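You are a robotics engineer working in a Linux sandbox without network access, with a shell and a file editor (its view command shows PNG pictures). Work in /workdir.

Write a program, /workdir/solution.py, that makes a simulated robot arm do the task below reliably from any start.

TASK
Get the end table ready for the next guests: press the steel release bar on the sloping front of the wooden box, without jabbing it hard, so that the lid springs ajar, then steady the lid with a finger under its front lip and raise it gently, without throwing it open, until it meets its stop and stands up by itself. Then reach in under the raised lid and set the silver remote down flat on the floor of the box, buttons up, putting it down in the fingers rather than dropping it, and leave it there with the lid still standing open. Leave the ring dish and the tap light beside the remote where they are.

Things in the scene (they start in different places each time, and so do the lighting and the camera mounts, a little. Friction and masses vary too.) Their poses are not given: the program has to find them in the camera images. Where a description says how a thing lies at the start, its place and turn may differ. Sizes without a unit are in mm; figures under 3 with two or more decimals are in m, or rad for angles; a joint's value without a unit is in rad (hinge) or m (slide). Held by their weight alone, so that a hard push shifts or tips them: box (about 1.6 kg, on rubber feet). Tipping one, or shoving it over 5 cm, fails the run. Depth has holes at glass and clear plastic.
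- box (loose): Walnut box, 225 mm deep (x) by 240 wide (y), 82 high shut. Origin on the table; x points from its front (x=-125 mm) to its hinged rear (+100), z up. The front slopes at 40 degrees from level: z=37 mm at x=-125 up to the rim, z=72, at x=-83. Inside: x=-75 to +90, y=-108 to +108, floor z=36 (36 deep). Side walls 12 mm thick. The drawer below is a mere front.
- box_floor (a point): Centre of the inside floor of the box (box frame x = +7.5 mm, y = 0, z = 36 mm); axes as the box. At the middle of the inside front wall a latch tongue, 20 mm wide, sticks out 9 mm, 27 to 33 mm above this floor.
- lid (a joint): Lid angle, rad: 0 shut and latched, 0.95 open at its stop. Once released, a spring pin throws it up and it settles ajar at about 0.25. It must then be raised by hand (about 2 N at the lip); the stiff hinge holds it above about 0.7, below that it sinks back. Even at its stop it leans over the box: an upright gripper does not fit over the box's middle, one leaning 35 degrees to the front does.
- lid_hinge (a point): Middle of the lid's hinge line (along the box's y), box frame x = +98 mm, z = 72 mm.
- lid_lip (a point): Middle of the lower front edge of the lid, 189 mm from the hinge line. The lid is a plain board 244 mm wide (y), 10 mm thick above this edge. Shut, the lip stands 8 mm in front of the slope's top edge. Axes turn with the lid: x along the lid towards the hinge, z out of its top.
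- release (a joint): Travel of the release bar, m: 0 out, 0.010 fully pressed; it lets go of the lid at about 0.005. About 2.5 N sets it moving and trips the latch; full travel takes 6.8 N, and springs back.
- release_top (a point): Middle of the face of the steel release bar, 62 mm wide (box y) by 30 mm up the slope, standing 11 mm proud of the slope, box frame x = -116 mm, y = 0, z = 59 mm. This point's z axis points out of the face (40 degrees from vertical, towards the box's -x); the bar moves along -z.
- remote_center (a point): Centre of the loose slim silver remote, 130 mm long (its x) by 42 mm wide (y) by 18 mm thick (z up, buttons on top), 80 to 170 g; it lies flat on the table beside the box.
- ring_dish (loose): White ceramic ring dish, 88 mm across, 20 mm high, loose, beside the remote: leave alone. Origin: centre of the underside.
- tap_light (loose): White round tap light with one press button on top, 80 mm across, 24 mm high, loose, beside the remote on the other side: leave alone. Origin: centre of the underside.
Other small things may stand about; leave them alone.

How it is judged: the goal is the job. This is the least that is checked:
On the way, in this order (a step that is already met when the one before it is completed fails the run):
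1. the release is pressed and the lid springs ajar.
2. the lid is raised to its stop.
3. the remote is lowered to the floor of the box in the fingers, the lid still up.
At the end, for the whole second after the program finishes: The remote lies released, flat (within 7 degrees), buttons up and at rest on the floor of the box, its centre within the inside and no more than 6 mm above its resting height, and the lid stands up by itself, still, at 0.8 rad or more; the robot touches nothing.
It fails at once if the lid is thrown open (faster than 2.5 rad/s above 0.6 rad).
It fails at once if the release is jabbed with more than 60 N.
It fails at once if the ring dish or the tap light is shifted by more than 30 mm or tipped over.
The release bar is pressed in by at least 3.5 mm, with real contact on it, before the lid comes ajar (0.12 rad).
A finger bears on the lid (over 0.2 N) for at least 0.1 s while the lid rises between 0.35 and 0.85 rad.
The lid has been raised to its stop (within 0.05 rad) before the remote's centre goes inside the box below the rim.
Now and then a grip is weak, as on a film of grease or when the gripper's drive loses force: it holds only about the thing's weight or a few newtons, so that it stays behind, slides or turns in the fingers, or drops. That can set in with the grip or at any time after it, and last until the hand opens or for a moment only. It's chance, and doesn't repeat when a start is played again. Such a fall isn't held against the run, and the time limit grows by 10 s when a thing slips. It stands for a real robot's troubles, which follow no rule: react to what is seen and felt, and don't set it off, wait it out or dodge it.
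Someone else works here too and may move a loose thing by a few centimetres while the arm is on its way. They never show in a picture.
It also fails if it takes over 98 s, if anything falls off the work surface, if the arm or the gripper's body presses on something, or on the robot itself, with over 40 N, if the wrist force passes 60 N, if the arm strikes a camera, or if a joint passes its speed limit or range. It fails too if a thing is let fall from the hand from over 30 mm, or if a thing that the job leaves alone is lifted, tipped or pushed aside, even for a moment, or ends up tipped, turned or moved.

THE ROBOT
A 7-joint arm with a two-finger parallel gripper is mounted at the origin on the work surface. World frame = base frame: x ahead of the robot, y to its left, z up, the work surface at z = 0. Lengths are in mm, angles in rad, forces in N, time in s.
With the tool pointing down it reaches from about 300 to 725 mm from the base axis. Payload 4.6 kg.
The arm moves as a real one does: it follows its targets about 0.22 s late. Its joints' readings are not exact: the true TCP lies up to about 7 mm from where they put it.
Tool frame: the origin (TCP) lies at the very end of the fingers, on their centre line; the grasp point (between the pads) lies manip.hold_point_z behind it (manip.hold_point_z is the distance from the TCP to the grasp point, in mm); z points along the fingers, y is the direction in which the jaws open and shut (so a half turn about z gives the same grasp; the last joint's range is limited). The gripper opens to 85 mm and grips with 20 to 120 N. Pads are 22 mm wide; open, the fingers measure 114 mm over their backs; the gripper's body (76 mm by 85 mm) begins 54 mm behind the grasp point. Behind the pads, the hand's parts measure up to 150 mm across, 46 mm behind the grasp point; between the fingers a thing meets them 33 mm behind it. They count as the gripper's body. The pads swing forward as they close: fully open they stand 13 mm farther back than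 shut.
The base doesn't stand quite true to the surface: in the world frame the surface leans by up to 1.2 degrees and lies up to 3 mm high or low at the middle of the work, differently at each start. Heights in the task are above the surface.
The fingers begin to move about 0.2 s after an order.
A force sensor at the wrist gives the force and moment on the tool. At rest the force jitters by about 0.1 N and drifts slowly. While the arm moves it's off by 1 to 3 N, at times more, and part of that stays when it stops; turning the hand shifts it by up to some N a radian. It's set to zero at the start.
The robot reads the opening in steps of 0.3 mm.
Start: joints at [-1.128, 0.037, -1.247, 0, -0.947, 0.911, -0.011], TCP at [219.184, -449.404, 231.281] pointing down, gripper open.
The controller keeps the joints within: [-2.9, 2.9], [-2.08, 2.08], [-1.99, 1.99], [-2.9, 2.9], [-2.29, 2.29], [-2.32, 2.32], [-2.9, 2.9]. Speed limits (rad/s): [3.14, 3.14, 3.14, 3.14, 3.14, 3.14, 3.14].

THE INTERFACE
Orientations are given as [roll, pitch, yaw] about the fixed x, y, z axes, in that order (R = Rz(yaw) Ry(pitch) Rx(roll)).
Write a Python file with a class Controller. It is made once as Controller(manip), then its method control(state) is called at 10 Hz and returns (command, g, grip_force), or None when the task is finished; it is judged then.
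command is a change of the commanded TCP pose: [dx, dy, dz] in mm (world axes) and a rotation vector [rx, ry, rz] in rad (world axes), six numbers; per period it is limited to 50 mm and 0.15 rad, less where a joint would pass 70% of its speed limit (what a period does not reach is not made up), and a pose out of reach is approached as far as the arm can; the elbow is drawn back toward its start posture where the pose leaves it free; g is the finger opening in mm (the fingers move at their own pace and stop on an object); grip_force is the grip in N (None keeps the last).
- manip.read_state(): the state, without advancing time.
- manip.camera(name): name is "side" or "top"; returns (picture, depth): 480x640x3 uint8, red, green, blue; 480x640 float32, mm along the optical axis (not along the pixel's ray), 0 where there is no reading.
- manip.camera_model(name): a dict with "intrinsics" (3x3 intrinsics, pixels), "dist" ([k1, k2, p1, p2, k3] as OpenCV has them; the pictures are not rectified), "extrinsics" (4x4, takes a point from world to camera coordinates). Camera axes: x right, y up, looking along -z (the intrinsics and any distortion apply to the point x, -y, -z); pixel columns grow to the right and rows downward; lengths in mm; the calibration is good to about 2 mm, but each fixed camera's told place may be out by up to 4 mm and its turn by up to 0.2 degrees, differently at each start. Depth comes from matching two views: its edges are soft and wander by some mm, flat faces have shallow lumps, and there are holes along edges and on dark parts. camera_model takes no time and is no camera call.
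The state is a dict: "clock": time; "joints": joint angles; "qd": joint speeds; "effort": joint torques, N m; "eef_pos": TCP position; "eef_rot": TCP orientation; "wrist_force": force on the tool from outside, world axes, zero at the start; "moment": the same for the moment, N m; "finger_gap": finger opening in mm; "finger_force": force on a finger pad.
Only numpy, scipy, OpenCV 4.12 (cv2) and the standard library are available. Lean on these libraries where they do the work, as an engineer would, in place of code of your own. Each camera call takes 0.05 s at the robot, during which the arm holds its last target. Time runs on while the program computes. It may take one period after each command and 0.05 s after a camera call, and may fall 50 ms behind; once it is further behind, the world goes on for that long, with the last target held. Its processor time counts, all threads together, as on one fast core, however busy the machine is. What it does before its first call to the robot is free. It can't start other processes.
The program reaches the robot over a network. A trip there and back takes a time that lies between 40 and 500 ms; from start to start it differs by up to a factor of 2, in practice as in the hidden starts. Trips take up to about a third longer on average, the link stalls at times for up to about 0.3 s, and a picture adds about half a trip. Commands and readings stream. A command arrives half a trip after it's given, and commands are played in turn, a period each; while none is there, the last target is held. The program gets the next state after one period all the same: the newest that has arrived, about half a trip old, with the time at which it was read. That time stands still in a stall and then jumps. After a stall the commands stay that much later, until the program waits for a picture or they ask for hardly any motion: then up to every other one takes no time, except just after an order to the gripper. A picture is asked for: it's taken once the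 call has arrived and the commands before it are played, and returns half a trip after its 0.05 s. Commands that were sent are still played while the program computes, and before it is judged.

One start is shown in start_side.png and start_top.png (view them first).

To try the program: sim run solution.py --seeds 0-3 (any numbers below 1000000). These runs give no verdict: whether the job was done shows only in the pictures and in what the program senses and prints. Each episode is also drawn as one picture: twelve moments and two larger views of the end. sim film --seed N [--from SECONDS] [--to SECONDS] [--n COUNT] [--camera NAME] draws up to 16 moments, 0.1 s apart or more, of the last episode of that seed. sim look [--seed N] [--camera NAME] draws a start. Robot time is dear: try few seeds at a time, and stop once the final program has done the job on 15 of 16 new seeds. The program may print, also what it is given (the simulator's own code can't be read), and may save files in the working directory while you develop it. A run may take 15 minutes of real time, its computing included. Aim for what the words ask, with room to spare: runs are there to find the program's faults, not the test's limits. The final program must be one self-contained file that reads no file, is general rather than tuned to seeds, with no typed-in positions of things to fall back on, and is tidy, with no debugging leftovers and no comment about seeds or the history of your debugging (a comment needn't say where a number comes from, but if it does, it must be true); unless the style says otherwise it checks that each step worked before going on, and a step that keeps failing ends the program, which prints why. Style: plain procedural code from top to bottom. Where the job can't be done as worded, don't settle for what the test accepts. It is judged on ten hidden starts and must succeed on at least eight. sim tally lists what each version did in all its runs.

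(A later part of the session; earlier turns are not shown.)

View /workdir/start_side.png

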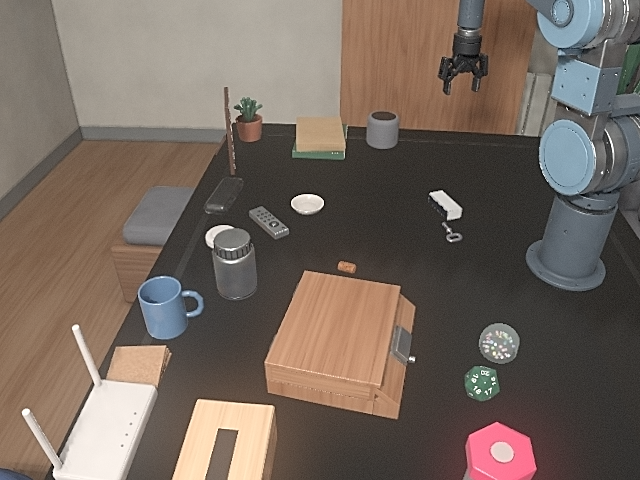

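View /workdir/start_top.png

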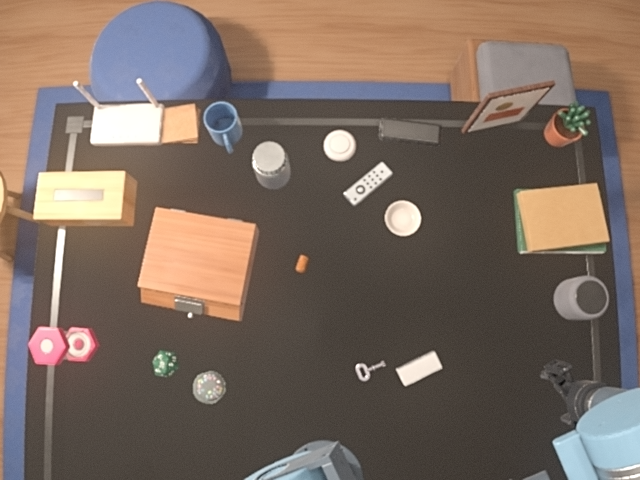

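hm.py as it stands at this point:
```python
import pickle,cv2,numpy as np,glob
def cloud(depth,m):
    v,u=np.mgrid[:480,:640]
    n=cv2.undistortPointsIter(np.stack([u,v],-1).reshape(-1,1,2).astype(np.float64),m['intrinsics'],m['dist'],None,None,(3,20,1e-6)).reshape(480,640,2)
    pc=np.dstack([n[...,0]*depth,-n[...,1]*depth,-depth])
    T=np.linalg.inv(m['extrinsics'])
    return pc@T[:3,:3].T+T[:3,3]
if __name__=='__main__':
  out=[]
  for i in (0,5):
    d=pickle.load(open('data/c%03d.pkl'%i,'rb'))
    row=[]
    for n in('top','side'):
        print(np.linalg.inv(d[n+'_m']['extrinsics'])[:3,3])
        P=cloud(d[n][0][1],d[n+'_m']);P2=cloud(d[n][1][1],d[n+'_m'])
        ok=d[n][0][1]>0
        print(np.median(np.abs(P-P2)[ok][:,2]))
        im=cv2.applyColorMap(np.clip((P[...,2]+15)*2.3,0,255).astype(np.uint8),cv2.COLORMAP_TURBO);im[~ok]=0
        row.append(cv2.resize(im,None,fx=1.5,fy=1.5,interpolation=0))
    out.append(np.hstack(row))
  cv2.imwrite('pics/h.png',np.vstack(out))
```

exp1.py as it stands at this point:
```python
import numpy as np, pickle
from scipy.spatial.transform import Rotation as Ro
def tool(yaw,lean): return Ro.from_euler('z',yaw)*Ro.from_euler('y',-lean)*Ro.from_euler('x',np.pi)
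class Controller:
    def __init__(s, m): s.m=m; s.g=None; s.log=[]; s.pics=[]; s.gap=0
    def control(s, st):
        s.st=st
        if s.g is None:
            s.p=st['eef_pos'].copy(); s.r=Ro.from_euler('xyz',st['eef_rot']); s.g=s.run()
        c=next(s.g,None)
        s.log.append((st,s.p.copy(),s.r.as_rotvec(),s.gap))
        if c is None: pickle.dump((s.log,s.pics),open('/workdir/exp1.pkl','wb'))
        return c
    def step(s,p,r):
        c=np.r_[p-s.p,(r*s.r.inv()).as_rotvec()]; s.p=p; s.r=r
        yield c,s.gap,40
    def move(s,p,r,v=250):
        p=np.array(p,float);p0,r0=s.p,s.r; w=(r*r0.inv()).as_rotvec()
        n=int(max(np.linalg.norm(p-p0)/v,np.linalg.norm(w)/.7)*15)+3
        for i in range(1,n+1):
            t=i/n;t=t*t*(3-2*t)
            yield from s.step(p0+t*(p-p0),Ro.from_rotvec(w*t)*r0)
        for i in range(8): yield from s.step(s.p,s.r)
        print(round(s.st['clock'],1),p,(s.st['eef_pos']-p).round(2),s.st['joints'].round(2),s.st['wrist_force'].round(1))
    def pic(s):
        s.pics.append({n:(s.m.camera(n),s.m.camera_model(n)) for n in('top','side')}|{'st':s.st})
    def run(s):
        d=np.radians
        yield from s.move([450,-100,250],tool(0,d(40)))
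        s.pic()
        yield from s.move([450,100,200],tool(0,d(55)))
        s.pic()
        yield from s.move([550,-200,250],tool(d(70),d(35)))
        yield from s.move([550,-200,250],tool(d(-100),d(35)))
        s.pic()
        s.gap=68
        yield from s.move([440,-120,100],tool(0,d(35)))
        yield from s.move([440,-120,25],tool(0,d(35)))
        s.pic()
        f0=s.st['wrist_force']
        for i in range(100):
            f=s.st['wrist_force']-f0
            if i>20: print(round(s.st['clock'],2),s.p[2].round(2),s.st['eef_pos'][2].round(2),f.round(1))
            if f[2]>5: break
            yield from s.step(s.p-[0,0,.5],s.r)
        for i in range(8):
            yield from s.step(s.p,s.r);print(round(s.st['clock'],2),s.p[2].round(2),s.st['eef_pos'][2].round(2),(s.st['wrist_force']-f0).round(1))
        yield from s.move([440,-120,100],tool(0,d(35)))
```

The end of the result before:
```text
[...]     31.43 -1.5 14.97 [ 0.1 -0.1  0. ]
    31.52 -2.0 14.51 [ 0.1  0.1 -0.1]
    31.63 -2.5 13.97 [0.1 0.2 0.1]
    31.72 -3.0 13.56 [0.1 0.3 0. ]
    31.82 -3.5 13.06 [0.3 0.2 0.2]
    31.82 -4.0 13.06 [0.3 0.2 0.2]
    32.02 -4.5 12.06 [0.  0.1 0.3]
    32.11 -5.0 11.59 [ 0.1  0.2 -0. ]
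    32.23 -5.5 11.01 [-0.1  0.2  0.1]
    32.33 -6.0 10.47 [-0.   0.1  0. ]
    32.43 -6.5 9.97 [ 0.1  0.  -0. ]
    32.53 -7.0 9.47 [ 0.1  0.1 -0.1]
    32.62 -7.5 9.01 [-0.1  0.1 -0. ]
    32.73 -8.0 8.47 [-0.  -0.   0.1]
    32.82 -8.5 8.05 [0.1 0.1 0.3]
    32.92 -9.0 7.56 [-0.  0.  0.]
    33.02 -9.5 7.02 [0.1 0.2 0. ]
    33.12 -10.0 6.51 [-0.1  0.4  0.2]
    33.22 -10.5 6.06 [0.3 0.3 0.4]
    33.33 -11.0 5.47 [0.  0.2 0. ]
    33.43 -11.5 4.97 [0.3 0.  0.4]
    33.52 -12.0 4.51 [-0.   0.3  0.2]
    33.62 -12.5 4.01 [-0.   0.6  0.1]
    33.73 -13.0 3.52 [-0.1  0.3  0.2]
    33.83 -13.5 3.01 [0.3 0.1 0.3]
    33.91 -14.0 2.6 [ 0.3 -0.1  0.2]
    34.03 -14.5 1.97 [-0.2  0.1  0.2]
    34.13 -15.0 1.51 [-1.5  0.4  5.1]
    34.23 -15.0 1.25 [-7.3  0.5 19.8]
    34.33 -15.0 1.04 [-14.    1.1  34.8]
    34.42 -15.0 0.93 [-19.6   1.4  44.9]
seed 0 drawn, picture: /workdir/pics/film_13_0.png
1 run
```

```bash
cd /workdir; cat > fitk.py <<'E'
import numpy as np,pickle
from scipy.spatial.transform import Rotation as Ro
from scipy.optimize import least_squares
E
ls; sed -i 's/if c is None: pickle/if c is None or len(s.log)%20==0: pickle/' exp1.py
python3 - <<'E'
s=open('/workdir/exp1.py').read()
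i=s.index("        yield from s.move([450,-100,250]")
s=s[:i]+'''        yield from s.move([520,-100,250],tool(0,d(40)))
        s.pic()
        yield from s.move([520,200,280],tool(0,d(50)))
        s.pic()
        yield from s.move([550,-200,250],tool(d(70),d(35)))
        yield from s.move([550,-200,250],tool(d(-100),d(35)))
        s.pic()
        s.gap=68
        yield from s.move([500,-120,120],tool(0,d(35)))
        s.pic()
        yield from s.move([600,0,300],tool(0,d(-20)))
        yield from s.move([400,300,400],tool(d(100),d(20)))
'''
open('/workdir/exp1.py','w').write(s)
E
sim run exp1.py --seeds 0
cat >> fitk.py <<'E'
log,pics=pickle.load(open('exp1.pkl','rb'))
Q=np.array([l[0]['joints'] for l in log]);P=np.array([l[0]['eef_pos'] for l in log]);R=Ro.from_euler('xyz',[l[0]['eef_rot'] for l in log])
import itertools
best=[]
for axs in itertools.product('zy','y','y','xz','y','y','xz'):
  if axs[0]!='z':continue
  for sg in itertools.product([1,-1],repeat=7):
    r=Ro.identity(len(Q[::20]))
    for i in range(7): r=r*Ro.from_euler(axs[i],sg[i]*Q[::20,i])
    e=r.inv()*R[::20]; best.append(((e*e[0].inv()).magnitude().mean(),axs,sg,e[0].as_matrix().round(2)))
best.sort(key=lambda b:b[0]);print(best[:2])
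_,axs,sg,_=best[0]
r=Ro.identity(len(Q));A=[np.tile(np.eye(3),(len(Q),1,1))]
for i in range(7):
    r=r*Ro.from_euler(axs[i],sg[i]*Q[:,i]);A.append(r.as_matrix())
A=np.concatenate(A[1:],2).reshape(-1,21)
x=np.linalg.lstsq(A,P.ravel(),rcond=1e-4)[0];print(x.reshape(7,3).round(1),np.abs(A@x-P.ravel()).max())
E
python3 fitk.py
```

```text
cap.py
data
exp1.py
fitk.py
hm.py
mont.py
pics
start_side.png
start_top.png
seed 0: ran (34.76 s)
  peaks (forces smoothed over 0.04 s; joint_speed as a share of its limit): {'wrist_N': 0.73, 'joint_speed': 0.69}
  printed:
    3.7 [ 520. -100.  250.] [ 0.02 -0.29  0.25] [-0.49 -0.69 -1.96  0.33 -1.1   0.15 -0.49] [-3.8 -1.8 -2.4]
    7.2 [520. 200. 280.] [ 0.02 -0.31  0.15] [ 0.96 -0.56 -1.95 -0.72 -1.26 -0.01  1.01] [-3.  -1.8 -2.9]
    11.6 [ 550. -200.  250.] [-3.69 12.09 -4.64] [-0.81  0.42 -0.94  0.6  -0.99  0.98 -1.8 ] [-4.3 -5.6 -2. ]
    19.0 [ 550. -200.  250.] [-3.67 12.19 -4.57] [ 0.11  0.35 -1.07 -0.6  -0.85  1.04  1.76] [ 2.1 -2.5 -2.1]
    24.4 [ 500. -120.  120.] [-4.04 12.18 -4.97] [-0.47 -0.42 -1.98  0.27 -1.45 -0.41 -0.5 ] [-3.5 -1.8 -2. ]
    28.1 [600.   0. 300.] [-3.79 11.88 -4.94] [ 0.03  0.99 -0.12 -0.03 -0.34  2.05  0.04] [-4.5 -1.6  1. ]
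    33.1 [400. 300. 400.] [-3.99 12.03 -4.91] [ 0.33 -0.06 -1.06  0.37 -0.91  1.11 -1.19] [-2.9 -7.8 -1. ]
seed 0 drawn, picture: /workdir/pics/film_14_0.png
1 run
[(np.float64(4.638210180186289e-16), ('z', 'y', 'y', 'z', 'y', 'y', 'z'), (1, 1, -1, 1, -1, 1, 1), array([[-1.,  0., -0.],
       [-0., -1., -0.],
       [-0., -0.,  1.]])), (np.float64(0.40885884128415784), ('z', 'y', 'y', 'z', 'y', 'y', 'z'), (1, 1, 1, -1, 1, -1, 1), array([[-1.  ,  0.  , -0.07],
       [ 0.  , -1.  , -0.  ],
       [-0.07, -0.  ,  1.  ]]))]
[[ -0.    4.3 295.3]
 [  0.    4.3 277.4]
 [  0.    4.3 197.9]
 [  0.   -2.4 197.9]
 [ -0.   -2.4 139.3]
 [  0.   -2.4 183.9]
 [ -0.   -0.  183.9]] 1.0231815394945443e-12
```

```bash
cd /workdir; cat > vg.py <<'E'
import pickle,cv2,numpy as np
from hm import cloud
from scipy.spatial.transform import Rotation as Ro
log,pics=pickle.load(open('exp1.pkl','rb'))
rows=[]
for p in pics:
    R=Ro.from_euler('xyz',p['st']['eef_rot']).as_matrix();t=p['st']['eef_pos']
    row=[];S=2
    a=np.full((480,400,3),255,np.uint8);b=a.copy()
    for im in(a,b):
        for k in range(-100,101,20): cv2.line(im,(200+k*S,0),(200+k*S,480),(220,220,220) if k else (0,200,0))
        for k in range(-200,21,20): cv2.line(im,(0,440+k*S),(400,440+k*S),(220,220,220) if k else (0,200,0))
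    for n,c in(('top',(0,0,255)),('side',(255,0,0))):
        (im,d),m=p[n];P=cloud(d,m);L=(P[d>0]-t)@R
        L=L[(np.abs(L[:,:2]).max(1)<100)&(L[:,2]>-220)&(L[:,2]<20)]
        for l in L:
            cv2.circle(a,(int(200+S*l[0]),int(440+S*l[2])),1,c,-1);cv2.circle(b,(int(200+S*l[1]),int(440+S*l[2])),1,c,-1)
        q=m['extrinsics']@np.r_[t-R[:,2]*60,1];K=m['intrinsics'];u=int(K[0,2]+K[0,0]*q[0]/-q[2]);v=int(K[1,2]-K[1,1]*q[1]/-q[2])
        row.append(cv2.resize(cv2.getRectSubPix(im[...,::-1].copy(),(120,120),(u,v)),(480,480),interpolation=cv2.INTER_CUBIC))
    rows.append(np.hstack(row+[a,b]))
cv2.imwrite('pics/g.png',np.vstack(rows))
E
python3 vg.py
```

View /workdir/pics/g.png

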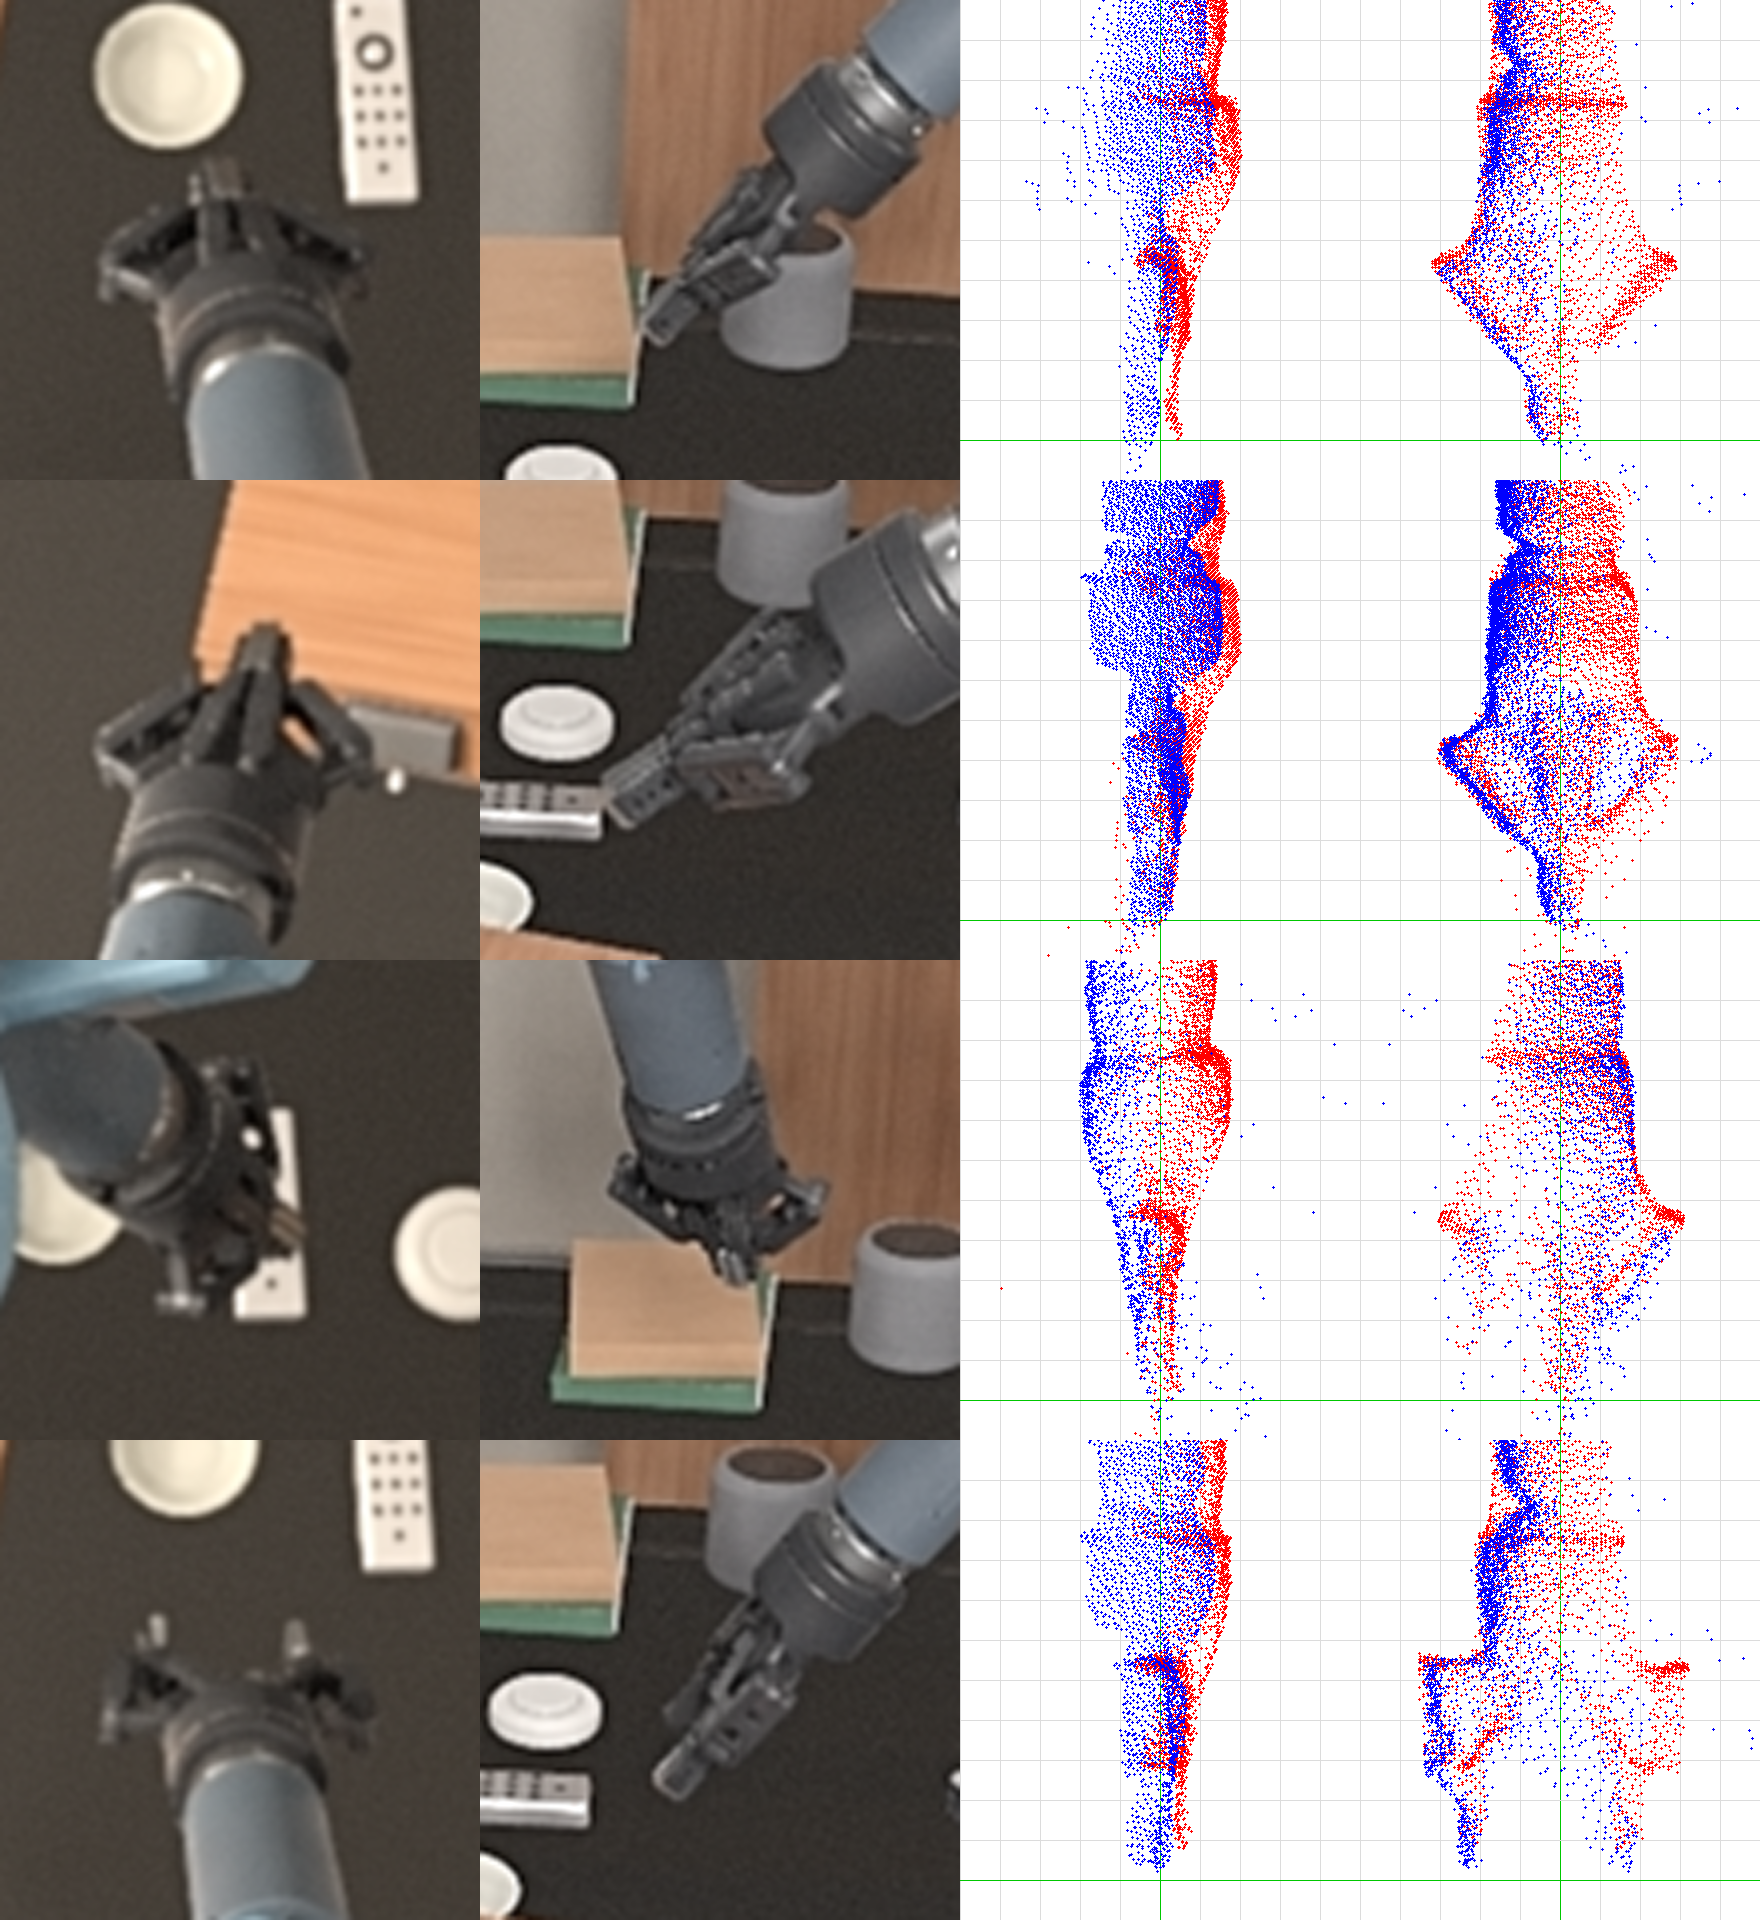

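```bash
cd /workdir; cat > kin.py <<'E'
import numpy as np,pickle
from scipy.spatial.transform import Rotation as Ro
AX=np.array([[0,0,1],[0,1,0],[0,-1,0],[0,0,1],[0,-1,0],[0,1,0],[0,0,1.]])
LK=np.array([[0,0,295.3],[0,0,277.4],[0,12.9,395.8],[0,-7.2,0],[0,0,139.3],[0,0,367.8],[0,0,0]])
LIM=np.array([2.9,2.08,1.99,2.9,2.29,2.32,2.9]);Q0=np.array([-1.128,0.037,-1.247,0,-0.947,0.911,-0.011])
def fk(q):
    M=Ro.from_rotvec(AX*q[:,None]).as_matrix();R=np.eye(3);p=np.zeros(3);O=[];A=[]
    for i in range(7):
        O.append(p);A.append(R@AX[i]);R=R@M[i];p=p+R@LK[i]
    O=np.array(O);A=np.array(A)
    return p,R*[-1,-1,1],np.vstack([np.cross(A,p-O).T/1000,A.T]),O
def ik(q,p,R,k=.1,it=4):
    for i in range(it):
        pp,RR,J,_=fk(q);e=np.r_[(p-pp)/1000,Ro.from_matrix(R@RR.T).as_rotvec()]
        n=k*(Q0-q) if i==0 else 0*q
        dq=n+np.linalg.lstsq(J,e-J@n,rcond=1e-3)[0]
        over=np.abs(q+dq)>LIM
        if over.any():
            n=np.where(over,np.clip(q+dq,-LIM,LIM)-q,n); dq=n+np.linalg.lstsq(J*~over,e-J@n,rcond=1e-3)[0]
        q=np.clip(q+dq,-LIM,LIM)
    return q,np.linalg.norm(fk(q)[0]-p)
def tool(yaw,lean): return (Ro.from_euler('z',yaw)*Ro.from_euler('y',-lean)*Ro.from_euler('x',np.pi)).as_matrix()
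if __name__=='__main__':
    log,_=pickle.load(open('exp1.pkl','rb'))
    print(max(np.abs(fk(l[0]['joints'])[0]-l[0]['eef_pos']).max() for l in log))
    for l in log[::5]:
        q=l[0]['joints'];J=fk(q)[2];n=np.linalg.svd(J)[2][-1];n*=np.sign(n[2])
        print(round(l[0]['clock'],1),q.round(2),'null',round(n@(Q0-q),2),n.round(2),np.abs(l[0]['qd']).max().round(2))
    for z in (10,60,110,220):
      for lean in (20,30,37,45,55):
        out=[]
        for rel in (0,20,40,60,90,135,180):
          q=Q0.copy();q[0]=0;ok=[]
          for t in np.linspace(0,1,15): q,e=ik(q,np.array([550,0,230+(z-230)*t]),tool(np.radians(rel*t),np.radians(lean*t)))
          q1=q
          for rs in (range(550,250,-10),range(550,900,10)):
            q=q1;last=0
            for r in rs:
              q,e=ik(q,np.array([r,0,z]),tool(np.radians(rel),np.radians(lean)))
              if e>.5:break
              last=r
            ok.append(last)
          out.append(ok)
        print(z,lean,out)
E
python3 kin.py
```

```text
0.10400978883849898
0.0 [-1.13  0.04 -1.25  0.   -0.95  0.91 -0.01] null -0.0 [-0.    0.23  0.4   0.   -0.7  -0.54  0.  ] 0.0
0.4 [-1.12  0.03 -1.26  0.   -0.95  0.9  -0.02] null 0.0 [-0.    0.23  0.39  0.   -0.7  -0.54  0.  ] 0.11
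0.9 [-1.08 -0.1  -1.37  0.04 -0.99  0.82 -0.06] null -0.0 [-0.01  0.24  0.38  0.   -0.7  -0.56  0.  ] 0.39
1.4 [-0.98 -0.31 -1.55  0.12 -1.04  0.68 -0.15] null -0.01 [-0.02  0.25  0.36  0.   -0.69 -0.58 -0.  ] 0.48
1.9 [-0.82 -0.54 -1.75  0.21 -1.09  0.5  -0.26] null -0.01 [-0.03  0.27  0.33  0.01 -0.67 -0.6  -0.02] 0.37
2.4 [-0.66 -0.68 -1.89  0.27 -1.09  0.35 -0.36] null -0.02 [-0.05  0.29  0.32  0.02 -0.66 -0.61 -0.03] 0.32
2.9 [-0.53 -0.7  -1.95  0.31 -1.09  0.21 -0.46] null -0.09 [-0.06  0.29  0.32  0.03 -0.65 -0.62 -0.05] 0.22
3.4 [-0.49 -0.69 -1.96  0.33 -1.1   0.16 -0.49] null -0.12 [-0.06  0.3   0.31  0.03 -0.65 -0.62 -0.05] 0.02
4.5 [-0.49 -0.69 -1.96  0.33 -1.1   0.15 -0.49] null -0.12 [-0.06  0.3   0.31  0.03 -0.65 -0.62 -0.05] 0.0
5.0 [-0.43 -0.71 -1.96  0.29 -1.13  0.11 -0.43] null -0.16 [-0.05  0.3   0.31  0.03 -0.64 -0.62 -0.05] 0.35
5.5 [-0.03 -0.76 -1.97  0.02 -1.24 -0.06 -0.03] null -0.31 [-0.    0.33  0.31  0.   -0.62 -0.64 -0.  ] 1.16
6.0 [ 0.56 -0.71 -1.97 -0.43 -1.31 -0.12  0.58] null -0.57 [ 0.05  0.34  0.29 -0.04 -0.62 -0.64  0.07] 1.08
6.5 [ 0.9  -0.6  -1.96 -0.68 -1.28 -0.04  0.95] null -0.64 [ 0.07  0.33  0.29 -0.04 -0.64 -0.63  0.08] 0.37
7.0 [ 0.96 -0.56 -1.95 -0.72 -1.26 -0.01  1.01] null -0.64 [ 0.07  0.32  0.29 -0.04 -0.64 -0.62  0.08] 0.01
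8.2 [ 0.96 -0.56 -1.95 -0.72 -1.26 -0.01  1.01] null -0.64 [ 0.07  0.32  0.29 -0.04 -0.64 -0.62  0.08] 0.0
8.7 [ 0.82 -0.62 -1.95 -0.6  -1.3  -0.11  0.8 ] null -0.66 [ 0.06  0.33  0.29 -0.05 -0.63 -0.63  0.08] 1.04
9.2 [ 0.19 -0.69 -1.92  0.02 -1.35 -0.24 -0.07] null -0.54 [-0.    0.34  0.3   0.   -0.61 -0.65 -0.  ] 2.16
9.7 [-0.53 -0.48 -1.8   0.61 -1.38  0.03 -1.04] null -0.53 [-0.04  0.32  0.3   0.02 -0.64 -0.63 -0.04] 1.35
10.2 [-0.76 -0.06 -1.46  0.68 -1.26  0.43 -1.5 ] null -0.37 [-0.04  0.28  0.35  0.01 -0.67 -0.59  0.01] 0.81
10.7 [-0.81  0.29 -1.09  0.63 -1.11  0.78 -1.72] null -0.23 [-0.05  0.27  0.42  0.03 -0.68 -0.53  0.05] 0.57
11.2 [-0.81  0.42 -0.94  0.6  -1.02  0.96 -1.79] null -0.16 [-0.05  0.26  0.44  0.04 -0.68 -0.51  0.06] 0.12
11.7 [-0.81  0.42 -0.95  0.6  -0.98  0.99 -1.8 ] null -0.11 [-0.06  0.26  0.44  0.03 -0.69 -0.51  0.06] 0.06
12.1 [-0.8   0.4  -0.97  0.6  -0.95  1.   -1.8 ] null -0.07 [-0.06  0.25  0.43  0.03 -0.69 -0.52  0.06] 0.09
12.7 [-0.82  0.33 -1.06  0.6  -0.94  0.96 -1.74] null -0.03 [-0.06  0.24  0.41  0.03 -0.7  -0.53  0.05] 0.24
13.2 [-0.83  0.21 -1.2   0.61 -0.95  0.86 -1.63] null -0.02 [-0.06  0.23  0.38  0.02 -0.7  -0.55  0.03] 0.33
13.7 [-0.84  0.04 -1.38  0.61 -0.95  0.72 -1.46] null -0.03 [-0.07  0.23  0.36  0.01 -0.7  -0.56  0.02] 0.43
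14.2 [-0.8  -0.16 -1.57  0.56 -0.96  0.55 -1.19] null -0.05 [-0.07  0.23  0.34  0.01 -0.7  -0.58 -0.01] 0.64
14.7 [-0.68 -0.35 -1.71  0.42 -0.96  0.38 -0.78] null -0.07 [-0.06  0.24  0.33  0.02 -0.69 -0.59 -0.02] 0.97
15.2 [-0.43 -0.44 -1.78  0.11 -0.95  0.27 -0.2 ] null -0.08 [-0.02  0.25  0.33  0.01 -0.68 -0.6  -0.01] 1.3
15.7 [-0.15 -0.41 -1.77 -0.25 -0.94  0.3   0.43] null -0.13 [ 0.04  0.25  0.33 -0.01 -0.69 -0.59  0.02] 1.19
16.2 [ 0.05 -0.27 -1.67 -0.48 -0.93  0.45  0.94] null -0.15 [ 0.07  0.24  0.33 -0.01 -0.7  -0.58  0.02] 0.82
16.7 [ 0.12 -0.08 -1.52 -0.58 -0.91  0.62  1.28] null -0.11 [ 0.07  0.23  0.34 -0.01 -0.7  -0.57 -0.  ] 0.54
17.2 [ 0.14  0.09 -1.35 -0.6  -0.9   0.79  1.5 ] null -0.08 [ 0.07  0.23  0.36 -0.01 -0.71 -0.56 -0.02] 0.37
17.7 [ 0.13  0.24 -1.19 -0.61 -0.87  0.92  1.65] null -0.05 [ 0.07  0.23  0.38 -0.02 -0.71 -0.54 -0.03] 0.27
18.2 [ 0.12  0.33 -1.09 -0.6  -0.86  1.01  1.73] null -0.03 [ 0.07  0.23  0.4  -0.02 -0.71 -0.53 -0.04] 0.13
18.7 [ 0.11  0.35 -1.07 -0.6  -0.85  1.04  1.76] null -0.03 [ 0.07  0.23  0.4  -0.02 -0.71 -0.53 -0.05] 0.01
19.8 [ 0.11  0.35 -1.07 -0.6  -0.84  1.04  1.76] null -0.02 [ 0.07  0.23  0.4  -0.02 -0.71 -0.53 -0.05] 0.0
20.3 [ 0.12  0.32 -1.11 -0.6  -0.85  1.01  1.74] null -0.02 [ 0.07  0.23  0.4  -0.02 -0.71 -0.53 -0.04] 0.2
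20.8 [ 0.15  0.2  -1.26 -0.6  -0.87  0.89  1.66] null -0.04 [ 0.07  0.23  0.37 -0.01 -0.71 -0.55 -0.03] 0.4
21.3 [ 0.19  0.   -1.51 -0.6  -0.9   0.7   1.5 ] null -0.08 [ 0.07  0.23  0.34 -0.   -0.71 -0.57 -0.  ] 0.52
21.8 [ 0.19 -0.22 -1.76 -0.58 -0.93  0.5   1.28] null -0.14 [ 0.08  0.24  0.32 -0.01 -0.69 -0.59  0.02] 0.57
22.1 [ 0.15 -0.39 -1.92 -0.51 -0.97  0.31  1.02] null -0.2 [ 0.07  0.27  0.31 -0.02 -0.68 -0.6   0.05] 0.74
22.8 [ 0.03 -0.48 -1.98 -0.33 -1.19 -0.06  0.59] null -0.46 [ 0.04  0.32  0.31 -0.02 -0.63 -0.63  0.05] 0.94
23.3 [-0.21 -0.47 -1.98 -0.03 -1.35 -0.32  0.05] null -0.65 [ 0.    0.35  0.3  -0.   -0.6  -0.65  0.01] 1.09
23.8 [-0.41 -0.44 -1.98  0.21 -1.43 -0.4  -0.38] null -0.77 [-0.02  0.36  0.29  0.02 -0.59 -0.66 -0.04] 0.55
24.1 [-0.46 -0.43 -1.98  0.26 -1.44 -0.41 -0.48] null -0.8 [-0.02  0.36  0.29  0.02 -0.59 -0.66 -0.04] 0.15
25.4 [-0.46 -0.42 -1.98  0.27 -1.45 -0.41 -0.49] null -0.81 [-0.02  0.36  0.29  0.02 -0.59 -0.66 -0.04] 0.13
25.9 [-0.31 -0.29 -1.77  0.13 -1.44 -0.25 -0.29] null -0.78 [-0.01  0.32  0.31  0.   -0.62 -0.64 -0.01] 0.74
26.4 [-0.12  0.04 -1.29  0.   -1.34  0.25 -0.09] null -0.62 [-0.    0.29  0.39  0.   -0.67 -0.57  0.  ] 1.24
26.9 [-0.02  0.5  -0.66 -0.03 -1.1   0.98 -0.01] null -0.54 [ 0.    0.31  0.55 -0.   -0.66 -0.42 -0.01] 1.53
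27.4 [ 0.02  0.85 -0.22 -0.04 -0.73  1.62  0.02] null -0.72 [ 0.    0.37  0.69 -0.01 -0.57 -0.25 -0.01] 1.06
27.9 [ 0.03  1.   -0.09 -0.03 -0.38  2.02  0.03] null -0.71 [ 0.    0.39  0.73 -0.01 -0.53 -0.19 -0.01] 0.25
28.4 [ 0.03  0.98 -0.14 -0.03 -0.32  2.06  0.04] null -0.31 [ 0.    0.33  0.65 -0.01 -0.62 -0.29 -0.01] 0.06
28.9 [ 0.03  0.93 -0.2  -0.03 -0.33  2.03  0.02] null -0.08 [ 0.    0.28  0.6  -0.01 -0.66 -0.35 -0.01] 0.22
29.4 [ 0.06  0.77 -0.37 -0.01 -0.44  1.86 -0.06] null 0.1 [ 0.    0.24  0.53 -0.   -0.7  -0.41 -0.  ] 0.4
29.9 [ 0.11  0.57 -0.57  0.02 -0.58  1.67 -0.22] null 0.16 [-0.    0.23  0.49  0.   -0.71 -0.45  0.  ] 0.41
30.4 [ 0.17  0.37 -0.75  0.07 -0.69  1.49 -0.42] null 0.17 [-0.01  0.22  0.46  0.01 -0.72 -0.47  0.01] 0.42
30.9 [ 0.23  0.2  -0.88  0.14 -0.77  1.35 -0.63] null 0.18 [-0.02  0.22  0.44  0.02 -0.71 -0.49  0.01] 0.43
31.4 [ 0.27  0.07 -0.97  0.22 -0.84  1.24 -0.84] null 0.18 [-0.03  0.23  0.43  0.03 -0.71 -0.51  0.02] 0.4
31.8 [ 0.3   0.   -1.02  0.28 -0.87  1.18 -0.99] null 0.18 [-0.04  0.23  0.42  0.03 -0.71 -0.51  0.02] 0.34
32.4 [ 0.33 -0.05 -1.06  0.35 -0.9   1.13 -1.15] null 0.18 [-0.06  0.23  0.42  0.04 -0.71 -0.52  0.02] 0.18
32.9 [ 0.33 -0.06 -1.06  0.37 -0.91  1.11 -1.19] null 0.17 [-0.06  0.23  0.41  0.04 -0.71 -0.52  0.02] 0.02
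10 20 [[360, 890], [360, 890], [330, 890], [280, 860], [260, 800], [260, 710], [0, 0]]
10 30 [[430, 890], [430, 890], [380, 890], [290, 880], [260, 790], [260, 670], [0, 0]]
10 37 [[470, 890], [480, 890], [410, 890], [290, 890], [260, 780], [260, 640], [0, 0]]
10 45 [[510, 820], [0, 0], [430, 890], [260, 890], [260, 760], [260, 600], [0, 0]]
10 55 [[550, 890], [0, 0], [440, 890], [260, 890], [260, 750], [260, 560], [0, 0]]
60 20 [[350, 890], [340, 890], [310, 890], [260, 860], [260, 790], [260, 710], [0, 0]]
60 30 [[420, 890], [410, 890], [360, 890], [270, 880], [260, 780], [260, 660], [0, 0]]
60 37 [[460, 890], [460, 890], [390, 890], [270, 890], [260, 780], [260, 630], [0, 0]]
60 45 [[530, 890], [530, 890], [420, 890], [260, 890], [260, 760], [260, 600], [0, 0]]
60 55 [[550, 890], [0, 0], [450, 890], [260, 890], [260, 750], [260, 570], [0, 0]]
110 20 [[310, 890], [300, 890], [270, 880], [260, 850], [260, 780], [260, 700], [0, 0]]
110 30 [[390, 890], [380, 890], [330, 890], [260, 870], [260, 780], [260, 660], [0, 0]]
110 37 [[440, 890], [440, 890], [370, 890], [260, 890], [260, 770], [260, 630], [0, 0]]
110 45 [[500, 890], [510, 890], [400, 890], [260, 890], [260, 760], [260, 600], [0, 0]]
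110 55 [[0, 0], [0, 0], [440, 890], [260, 890], [260, 750], [260, 570], [0, 0]]
220 20 [[260, 890], [260, 880], [260, 850], [260, 820], [260, 750], [260, 670], [0, 0]]
220 30 [[260, 890], [260, 890], [260, 890], [260, 850], [260, 750], [260, 630], [0, 0]]
220 37 [[330, 890], [340, 890], [260, 890], [260, 870], [260, 750], [260, 610], [0, 0]]
220 45 [[420, 890], [420, 890], [300, 890], [260, 880], [260, 740], [260, 580], [0, 0]]
220 55 [[510, 890], [520, 890], [380, 890], [260, 890], [260, 740], [260, 550], [0, 0]]
```

```bash
cd /workdir; cat > per.py <<'E'
import pickle,cv2,numpy as np,glob,time
from hm import cloud
from scipy.spatial.transform import Rotation as Ro
from scipy.optimize import least_squares
def cub(p,c,h):
    d=np.abs(p-c)-h
    return np.linalg.norm(np.maximum(d,0),axis=-1)+np.minimum(d.max(-1),0)
S,C=np.sin(np.radians(40)),np.cos(np.radians(40))
def boxsdf(p,a):
    body=np.maximum(cub(p,(-12.5,0,36),(112.5,120,36)),-(p[:,0]+125)*S+(p[:,2]-37)*C)
    body=np.maximum(body,-cub(p,(7.5,0,136),(82.5,108,100)))
    lid=cub((p-(98,0,72))@Ro.from_euler('y',a).as_matrix(),(-94,0,5),(95,122,5))
    bar=cub((p-(-116,0,59))@Ro.from_euler('y',-np.radians(40)).as_matrix(),(0,0,-6),(15,31,6))
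    return np.minimum(np.minimum(body,lid),bar)
if __name__=='__main__':
  for f in sorted(glob.glob('data/c*.pkl')):
    d=pickle.load(open(f,'rb'))
    P={n:cloud(d[n][0][1],d[n+'_m']) for n in('top','side')};ok={n:d[n][0][1]>0 for n in P}
    T=P['top'];m=ok['top']&(np.abs(T[...,2]-82)<18)
    n,lab=cv2.connectedComponents(m.astype(np.uint8));i=np.argmax(np.bincount(lab.ravel())[1:])+1
    pts=T[lab==i];c=pts.mean(0);(cx,cy),(w,h),a=cv2.minAreaRect(pts[:,:2].astype(np.float32));a=(a+45)%90-45
    x0=np.array([c[0],c[1],c[2]-82,0,0,np.radians(a)]);res={}
    for n in P:
        p=P[n][ok[n]];x=x0
        for g in(20,10):
            R=Ro.from_euler('xyz',x[3:]).as_matrix();q=p[np.abs(p-c).max(1)<200];q=q[np.abs(boxsdf((q-x[:3])@R,0))<g][::3]
            r=least_squares(lambda x:boxsdf((q-x[:3])@Ro.from_euler('xyz',x[3:]).as_matrix(),0),x,loss='soft_l1',f_scale=2,x_scale=[1,1,1,.01,.01,.01]);x=r.x
        res[n]=x
    t=res['top'];s=res['side']
    print(f[-7:-4],t[:3].round(1),np.degrees(t[3:]).round(2),'r',np.hypot(*t[:2]).round(),'rel',np.degrees(t[5]-np.arctan2(t[1],t[0])).round(),'| side-top',(s-t)[:3].round(1),np.degrees(s-t)[3:].round(2))
    # remote
    m=ok['top']&(T[...,2]<45)&(T[...,2]>-20)
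    n,lab=cv2.connectedComponents(m.astype(np.uint8))
    hsv=cv2.cvtColor(d['top'][0][0],cv2.COLOR_RGB2HSV)
    for i in range(1,n):
        pts=T[lab==i]
        if len(pts)<300 or len(pts)>1500: continue
        (cx,cy),wh,a=cv2.minAreaRect(pts[:,:2].astype(np.float32))
        if 95<max(wh)<160 and min(wh)<60:
            e=cv2.erode((lab==i).astype(np.uint8),np.ones((7,7)))>0
            R=Ro.from_euler('xyz',t[3:]).as_matrix()
            sp=P['side'][ok['side']];from scipy.spatial import cKDTree
            sp=sp[np.abs(sp-T[e].mean(0)).max(1)<80];sp=sp[cKDTree(T[e][:,:2]).query(sp[:,:2])[0]<2]
            print('     ',round(cx),round(cy),'r',round(np.hypot(cx,cy)),np.round(sorted(wh)),'z',np.median(T[e][:,2]).round(1),np.median(pts[:,2]).round(1),'side',np.median(sp[:,2]).round(1),'inbox',np.median(((T[e]-t[:3])@R)[:,2]).round(1),'hsv',np.percentile(hsv[e][:,1],[10,50,90]),np.percentile(hsv[e][:,2],[10,50,90]),'wood',np.median(hsv[ok['top']&(np.abs(T-c).max(2)<50)],0))
E
python3 per.py
```

```text
000 [609.2 144.9   4.9] [  0.45   0.05 -10.71] r 626.0 rel -24.0 | side-top [-5.4 -1.6 -4.2] [ 0.07  0.31 -0.6 ]
      608 -219 r 646 [ 45. 131.] z 17.4 17.1 side 11.9 inbox 15.4 hsv [27.6 30.  44. ] [161.6 247.  255. ] wood [ 13. 126. 243.]
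      263 -220 r 343 [45. 98.] z 29.3 28.7 side 20.4 inbox 27.4 hsv [29. 30. 30.] [252. 253. 255.] wood [ 13. 126. 243.]
001 [ 569.7 -195.9   -5.9] [0.49 0.53 9.98] r 602.0 rel 29.0 | side-top [ 3.7 -5.  16.1] [-0.67 -0.76  1.44]
      641 251 r 689 [ 45. 131.] z 9.9 9.9 side 15.4 inbox 13.6 hsv [24. 28. 39.] [173.8 249.  255. ] wood [ 12. 126. 237.]
      415 -578 r 711 [34. 99.] z 23.5 26.3 side 21.3 inbox 30.4 hsv [29. 29. 29.] [161. 161. 161.] wood [ 12. 126. 237.]
      259 -216 r 337 [46. 99.] z 25.4 25.4 side 30.6 inbox 28.2 hsv [31. 32. 33.] [252. 254. 255.] wood [ 12. 126. 237.]
      76 27 r 81 [ 23. 116.] z 2.9 4.6 side 9.9 inbox 2.1 hsv [ 9. 10. 10.] [127.  132.  134.8] wood [ 12. 126. 237.]
002 [536.8 245.7  -5.8] [ 0.14  0.49 -9.75] r 590.0 rel -34.0 | side-top [ 3.4 -0.3  8.6] [-0.6  -4.    0.26]
      599 -270 r 657 [ 43. 134.] z 10.8 10.6 side 17.4 inbox 19.2 hsv [22.  28.  45.5] [166.5 255.  255. ] wood [ 13. 117. 255.]
      257 -223 r 340 [45. 99.] z 27.1 26.9 side 32.0 inbox 32.5 hsv [29. 32. 33.] [255. 255. 255.] wood [ 13. 117. 255.]
003 [ 533.4 -180.6   -4.3] [-0.03 -1.37  1.59] r 563.0 rel 20.0 | side-top [-0.8  1.  11.6] [-0.46 -2.23  0.31]
      662 114 r 671 [ 42. 131.] z 16.2 15.8 side 17.9 inbox 17.2 hsv [26. 27. 38.] [149. 219. 232.] wood [ 13. 119. 214.]
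      432 -111 r 446 [ 57. 101.] z 33.8 35.0 side 37.7 inbox 41.0 hsv [124.  127.  128.8] [182.6 187.  192.6] wood [ 13. 119. 214.]
      416 -587 r 720 [ 36. 101.] z 22.8 23.3 side 39.3 inbox 29.9 hsv [22.  23.  23.3] [183.1 188.  190. ] wood [ 13. 119. 214.]
      415 -234 r 476 [ 28. 139.] z 33.6 36.7 side 44.1 inbox 40.7 hsv [112.6 117.  123.8] [136.  184.  187.4] wood [ 13. 119. 214.]
      261 -224 r 344 [46. 99.] z 18.8 18.2 side 24.0 inbox 29.7 hsv [29. 31. 31.] [247. 249. 253.] wood [ 13. 119. 214.]
004 [574.3 210.1   4.1] [  0.87  -0.09 -10.12] r 612.0 rel -30.0 | side-top [ 0.3  3.1 -5.5] [-0.37 -0.29  1.18]
      677 -152 r 693 [ 43. 130.] z 19.4 18.4 side 14.3 inbox 20.2 hsv [27. 29. 39.] [154.9 218.  231. ] wood [ 13. 132. 249.]
      420 -584 r 719 [ 44. 102.] z 24.3 26.0 side 15.9 inbox 32.4 hsv [26.2 27.  27. ] [173.2 174.  178. ] wood [ 13. 132. 249.]
      266 -221 r 346 [45. 99.] z 25.7 24.3 side 17.3 inbox 29.4 hsv [29. 32. 34.] [254. 255. 255.] wood [ 13. 132. 249.]
005 [ 509.1 -290.6  -13.3] [ 1.07  0.38 -4.32] r 586.0 rel 25.0 | side-top [ 6.1 -0.  16.6] [-0.54 -1.97  0.22]
      535 150 r 556 [ 44. 131.] z 12.0 11.5 side 18.3 inbox 17.0 hsv [18. 20. 27.] [168. 234. 253.] wood [ 14. 115. 222.]
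      416 -585 r 718 [ 37. 101.] z 15.5 15.0 side 55.2 inbox 33.8 hsv [17. 17. 18.] [153.  176.  182.5] wood [ 14. 115. 222.]
      259 -222 r 341 [46. 98.] z 15.3 13.8 side 26.6 inbox 25.8 hsv [23. 25. 26.] [254. 255. 255.] wood [ 14. 115. 222.]
006 [526.8 283.5   3.3] [ 0.02  0.56 -3.03] r 598.0 rel -31.0 | side-top [3.5 4.9 2.7] [ 0.11 -0.54  0.48]
      597 -189 r 626 [ 44. 132.] z 20.6 19.9 side 24.0 inbox 18.4 hsv [31.  33.  43.9] [165.1 231.  242. ] wood [ 13. 133. 250.]
      261 -224 r 344 [46. 99.] z 36.7 35.6 side 36.7 inbox 31.3 hsv [28. 31. 34.] [255. 255. 255.] wood [ 13. 133. 250.]
007 [ 552.7 -239.9    0.6] [ 0.56 -0.54 -5.86] r 603.0 rel 18.0 | side-top [ 2.2  2.  -0.7] [ 0.74 -0.83 -0.32]
      627 142 r 643 [ 44. 129.] z 24.0 23.9 side 24.0 inbox 19.3 hsv [19. 21. 30.] [156.8 233.  242. ] wood [ 12. 118. 214.]
/workdir/per.py:43: RuntimeWarning: Mean of empty slice.
  sp=sp[np.abs(sp-T[e].mean(0)).max(1)<80];sp=sp[cKDTree(T[e][:,:2]).query(sp[:,:2])[0]<2]
numpy/_core/_methods.py:136: RuntimeWarning: invalid value encountered in divide
  ret = um.true_divide(
numpy/_core/fromnumeric.py:3860: RuntimeWarning: Mean of empty slice.
  return _methods._mean(a, axis=axis, dtype=dtype,
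numpy/_core/_methods.py:144: RuntimeWarning: invalid value encountered in scalar divide
  ret = ret.dtype.type(ret / rcount)
Traceback (most recent call last):
  File "/workdir/per.py", line 44, in <module>
    print('     ',round(cx),round(cy),'r',round(np.hypot(cx,cy)),np.round(sorted(wh)),'z',np.median(T[e][:,2]).round(1),np.median(pts[:,2]).round(1),'side',np.median(sp[:,2]).round(1),'inbox',np.median(((T[e]-t[:3])@R)[:,2]).round(1),'hsv',np.percentile(hsv[e][:,1],[10,50,90]),np.percentile(hsv[e][:,2],[10,50,90]),'wood',np.median(hsv[ok['top']&(np.abs(T-c).max(2)<50)],0))
                                                                                                                                                                                                                                                ~~~~~~~~~~~~~^^^^^^^^^^^^^^^^^^^^^^^^
IndexError: index 0 is out of bounds for axis 0 with size 0
```

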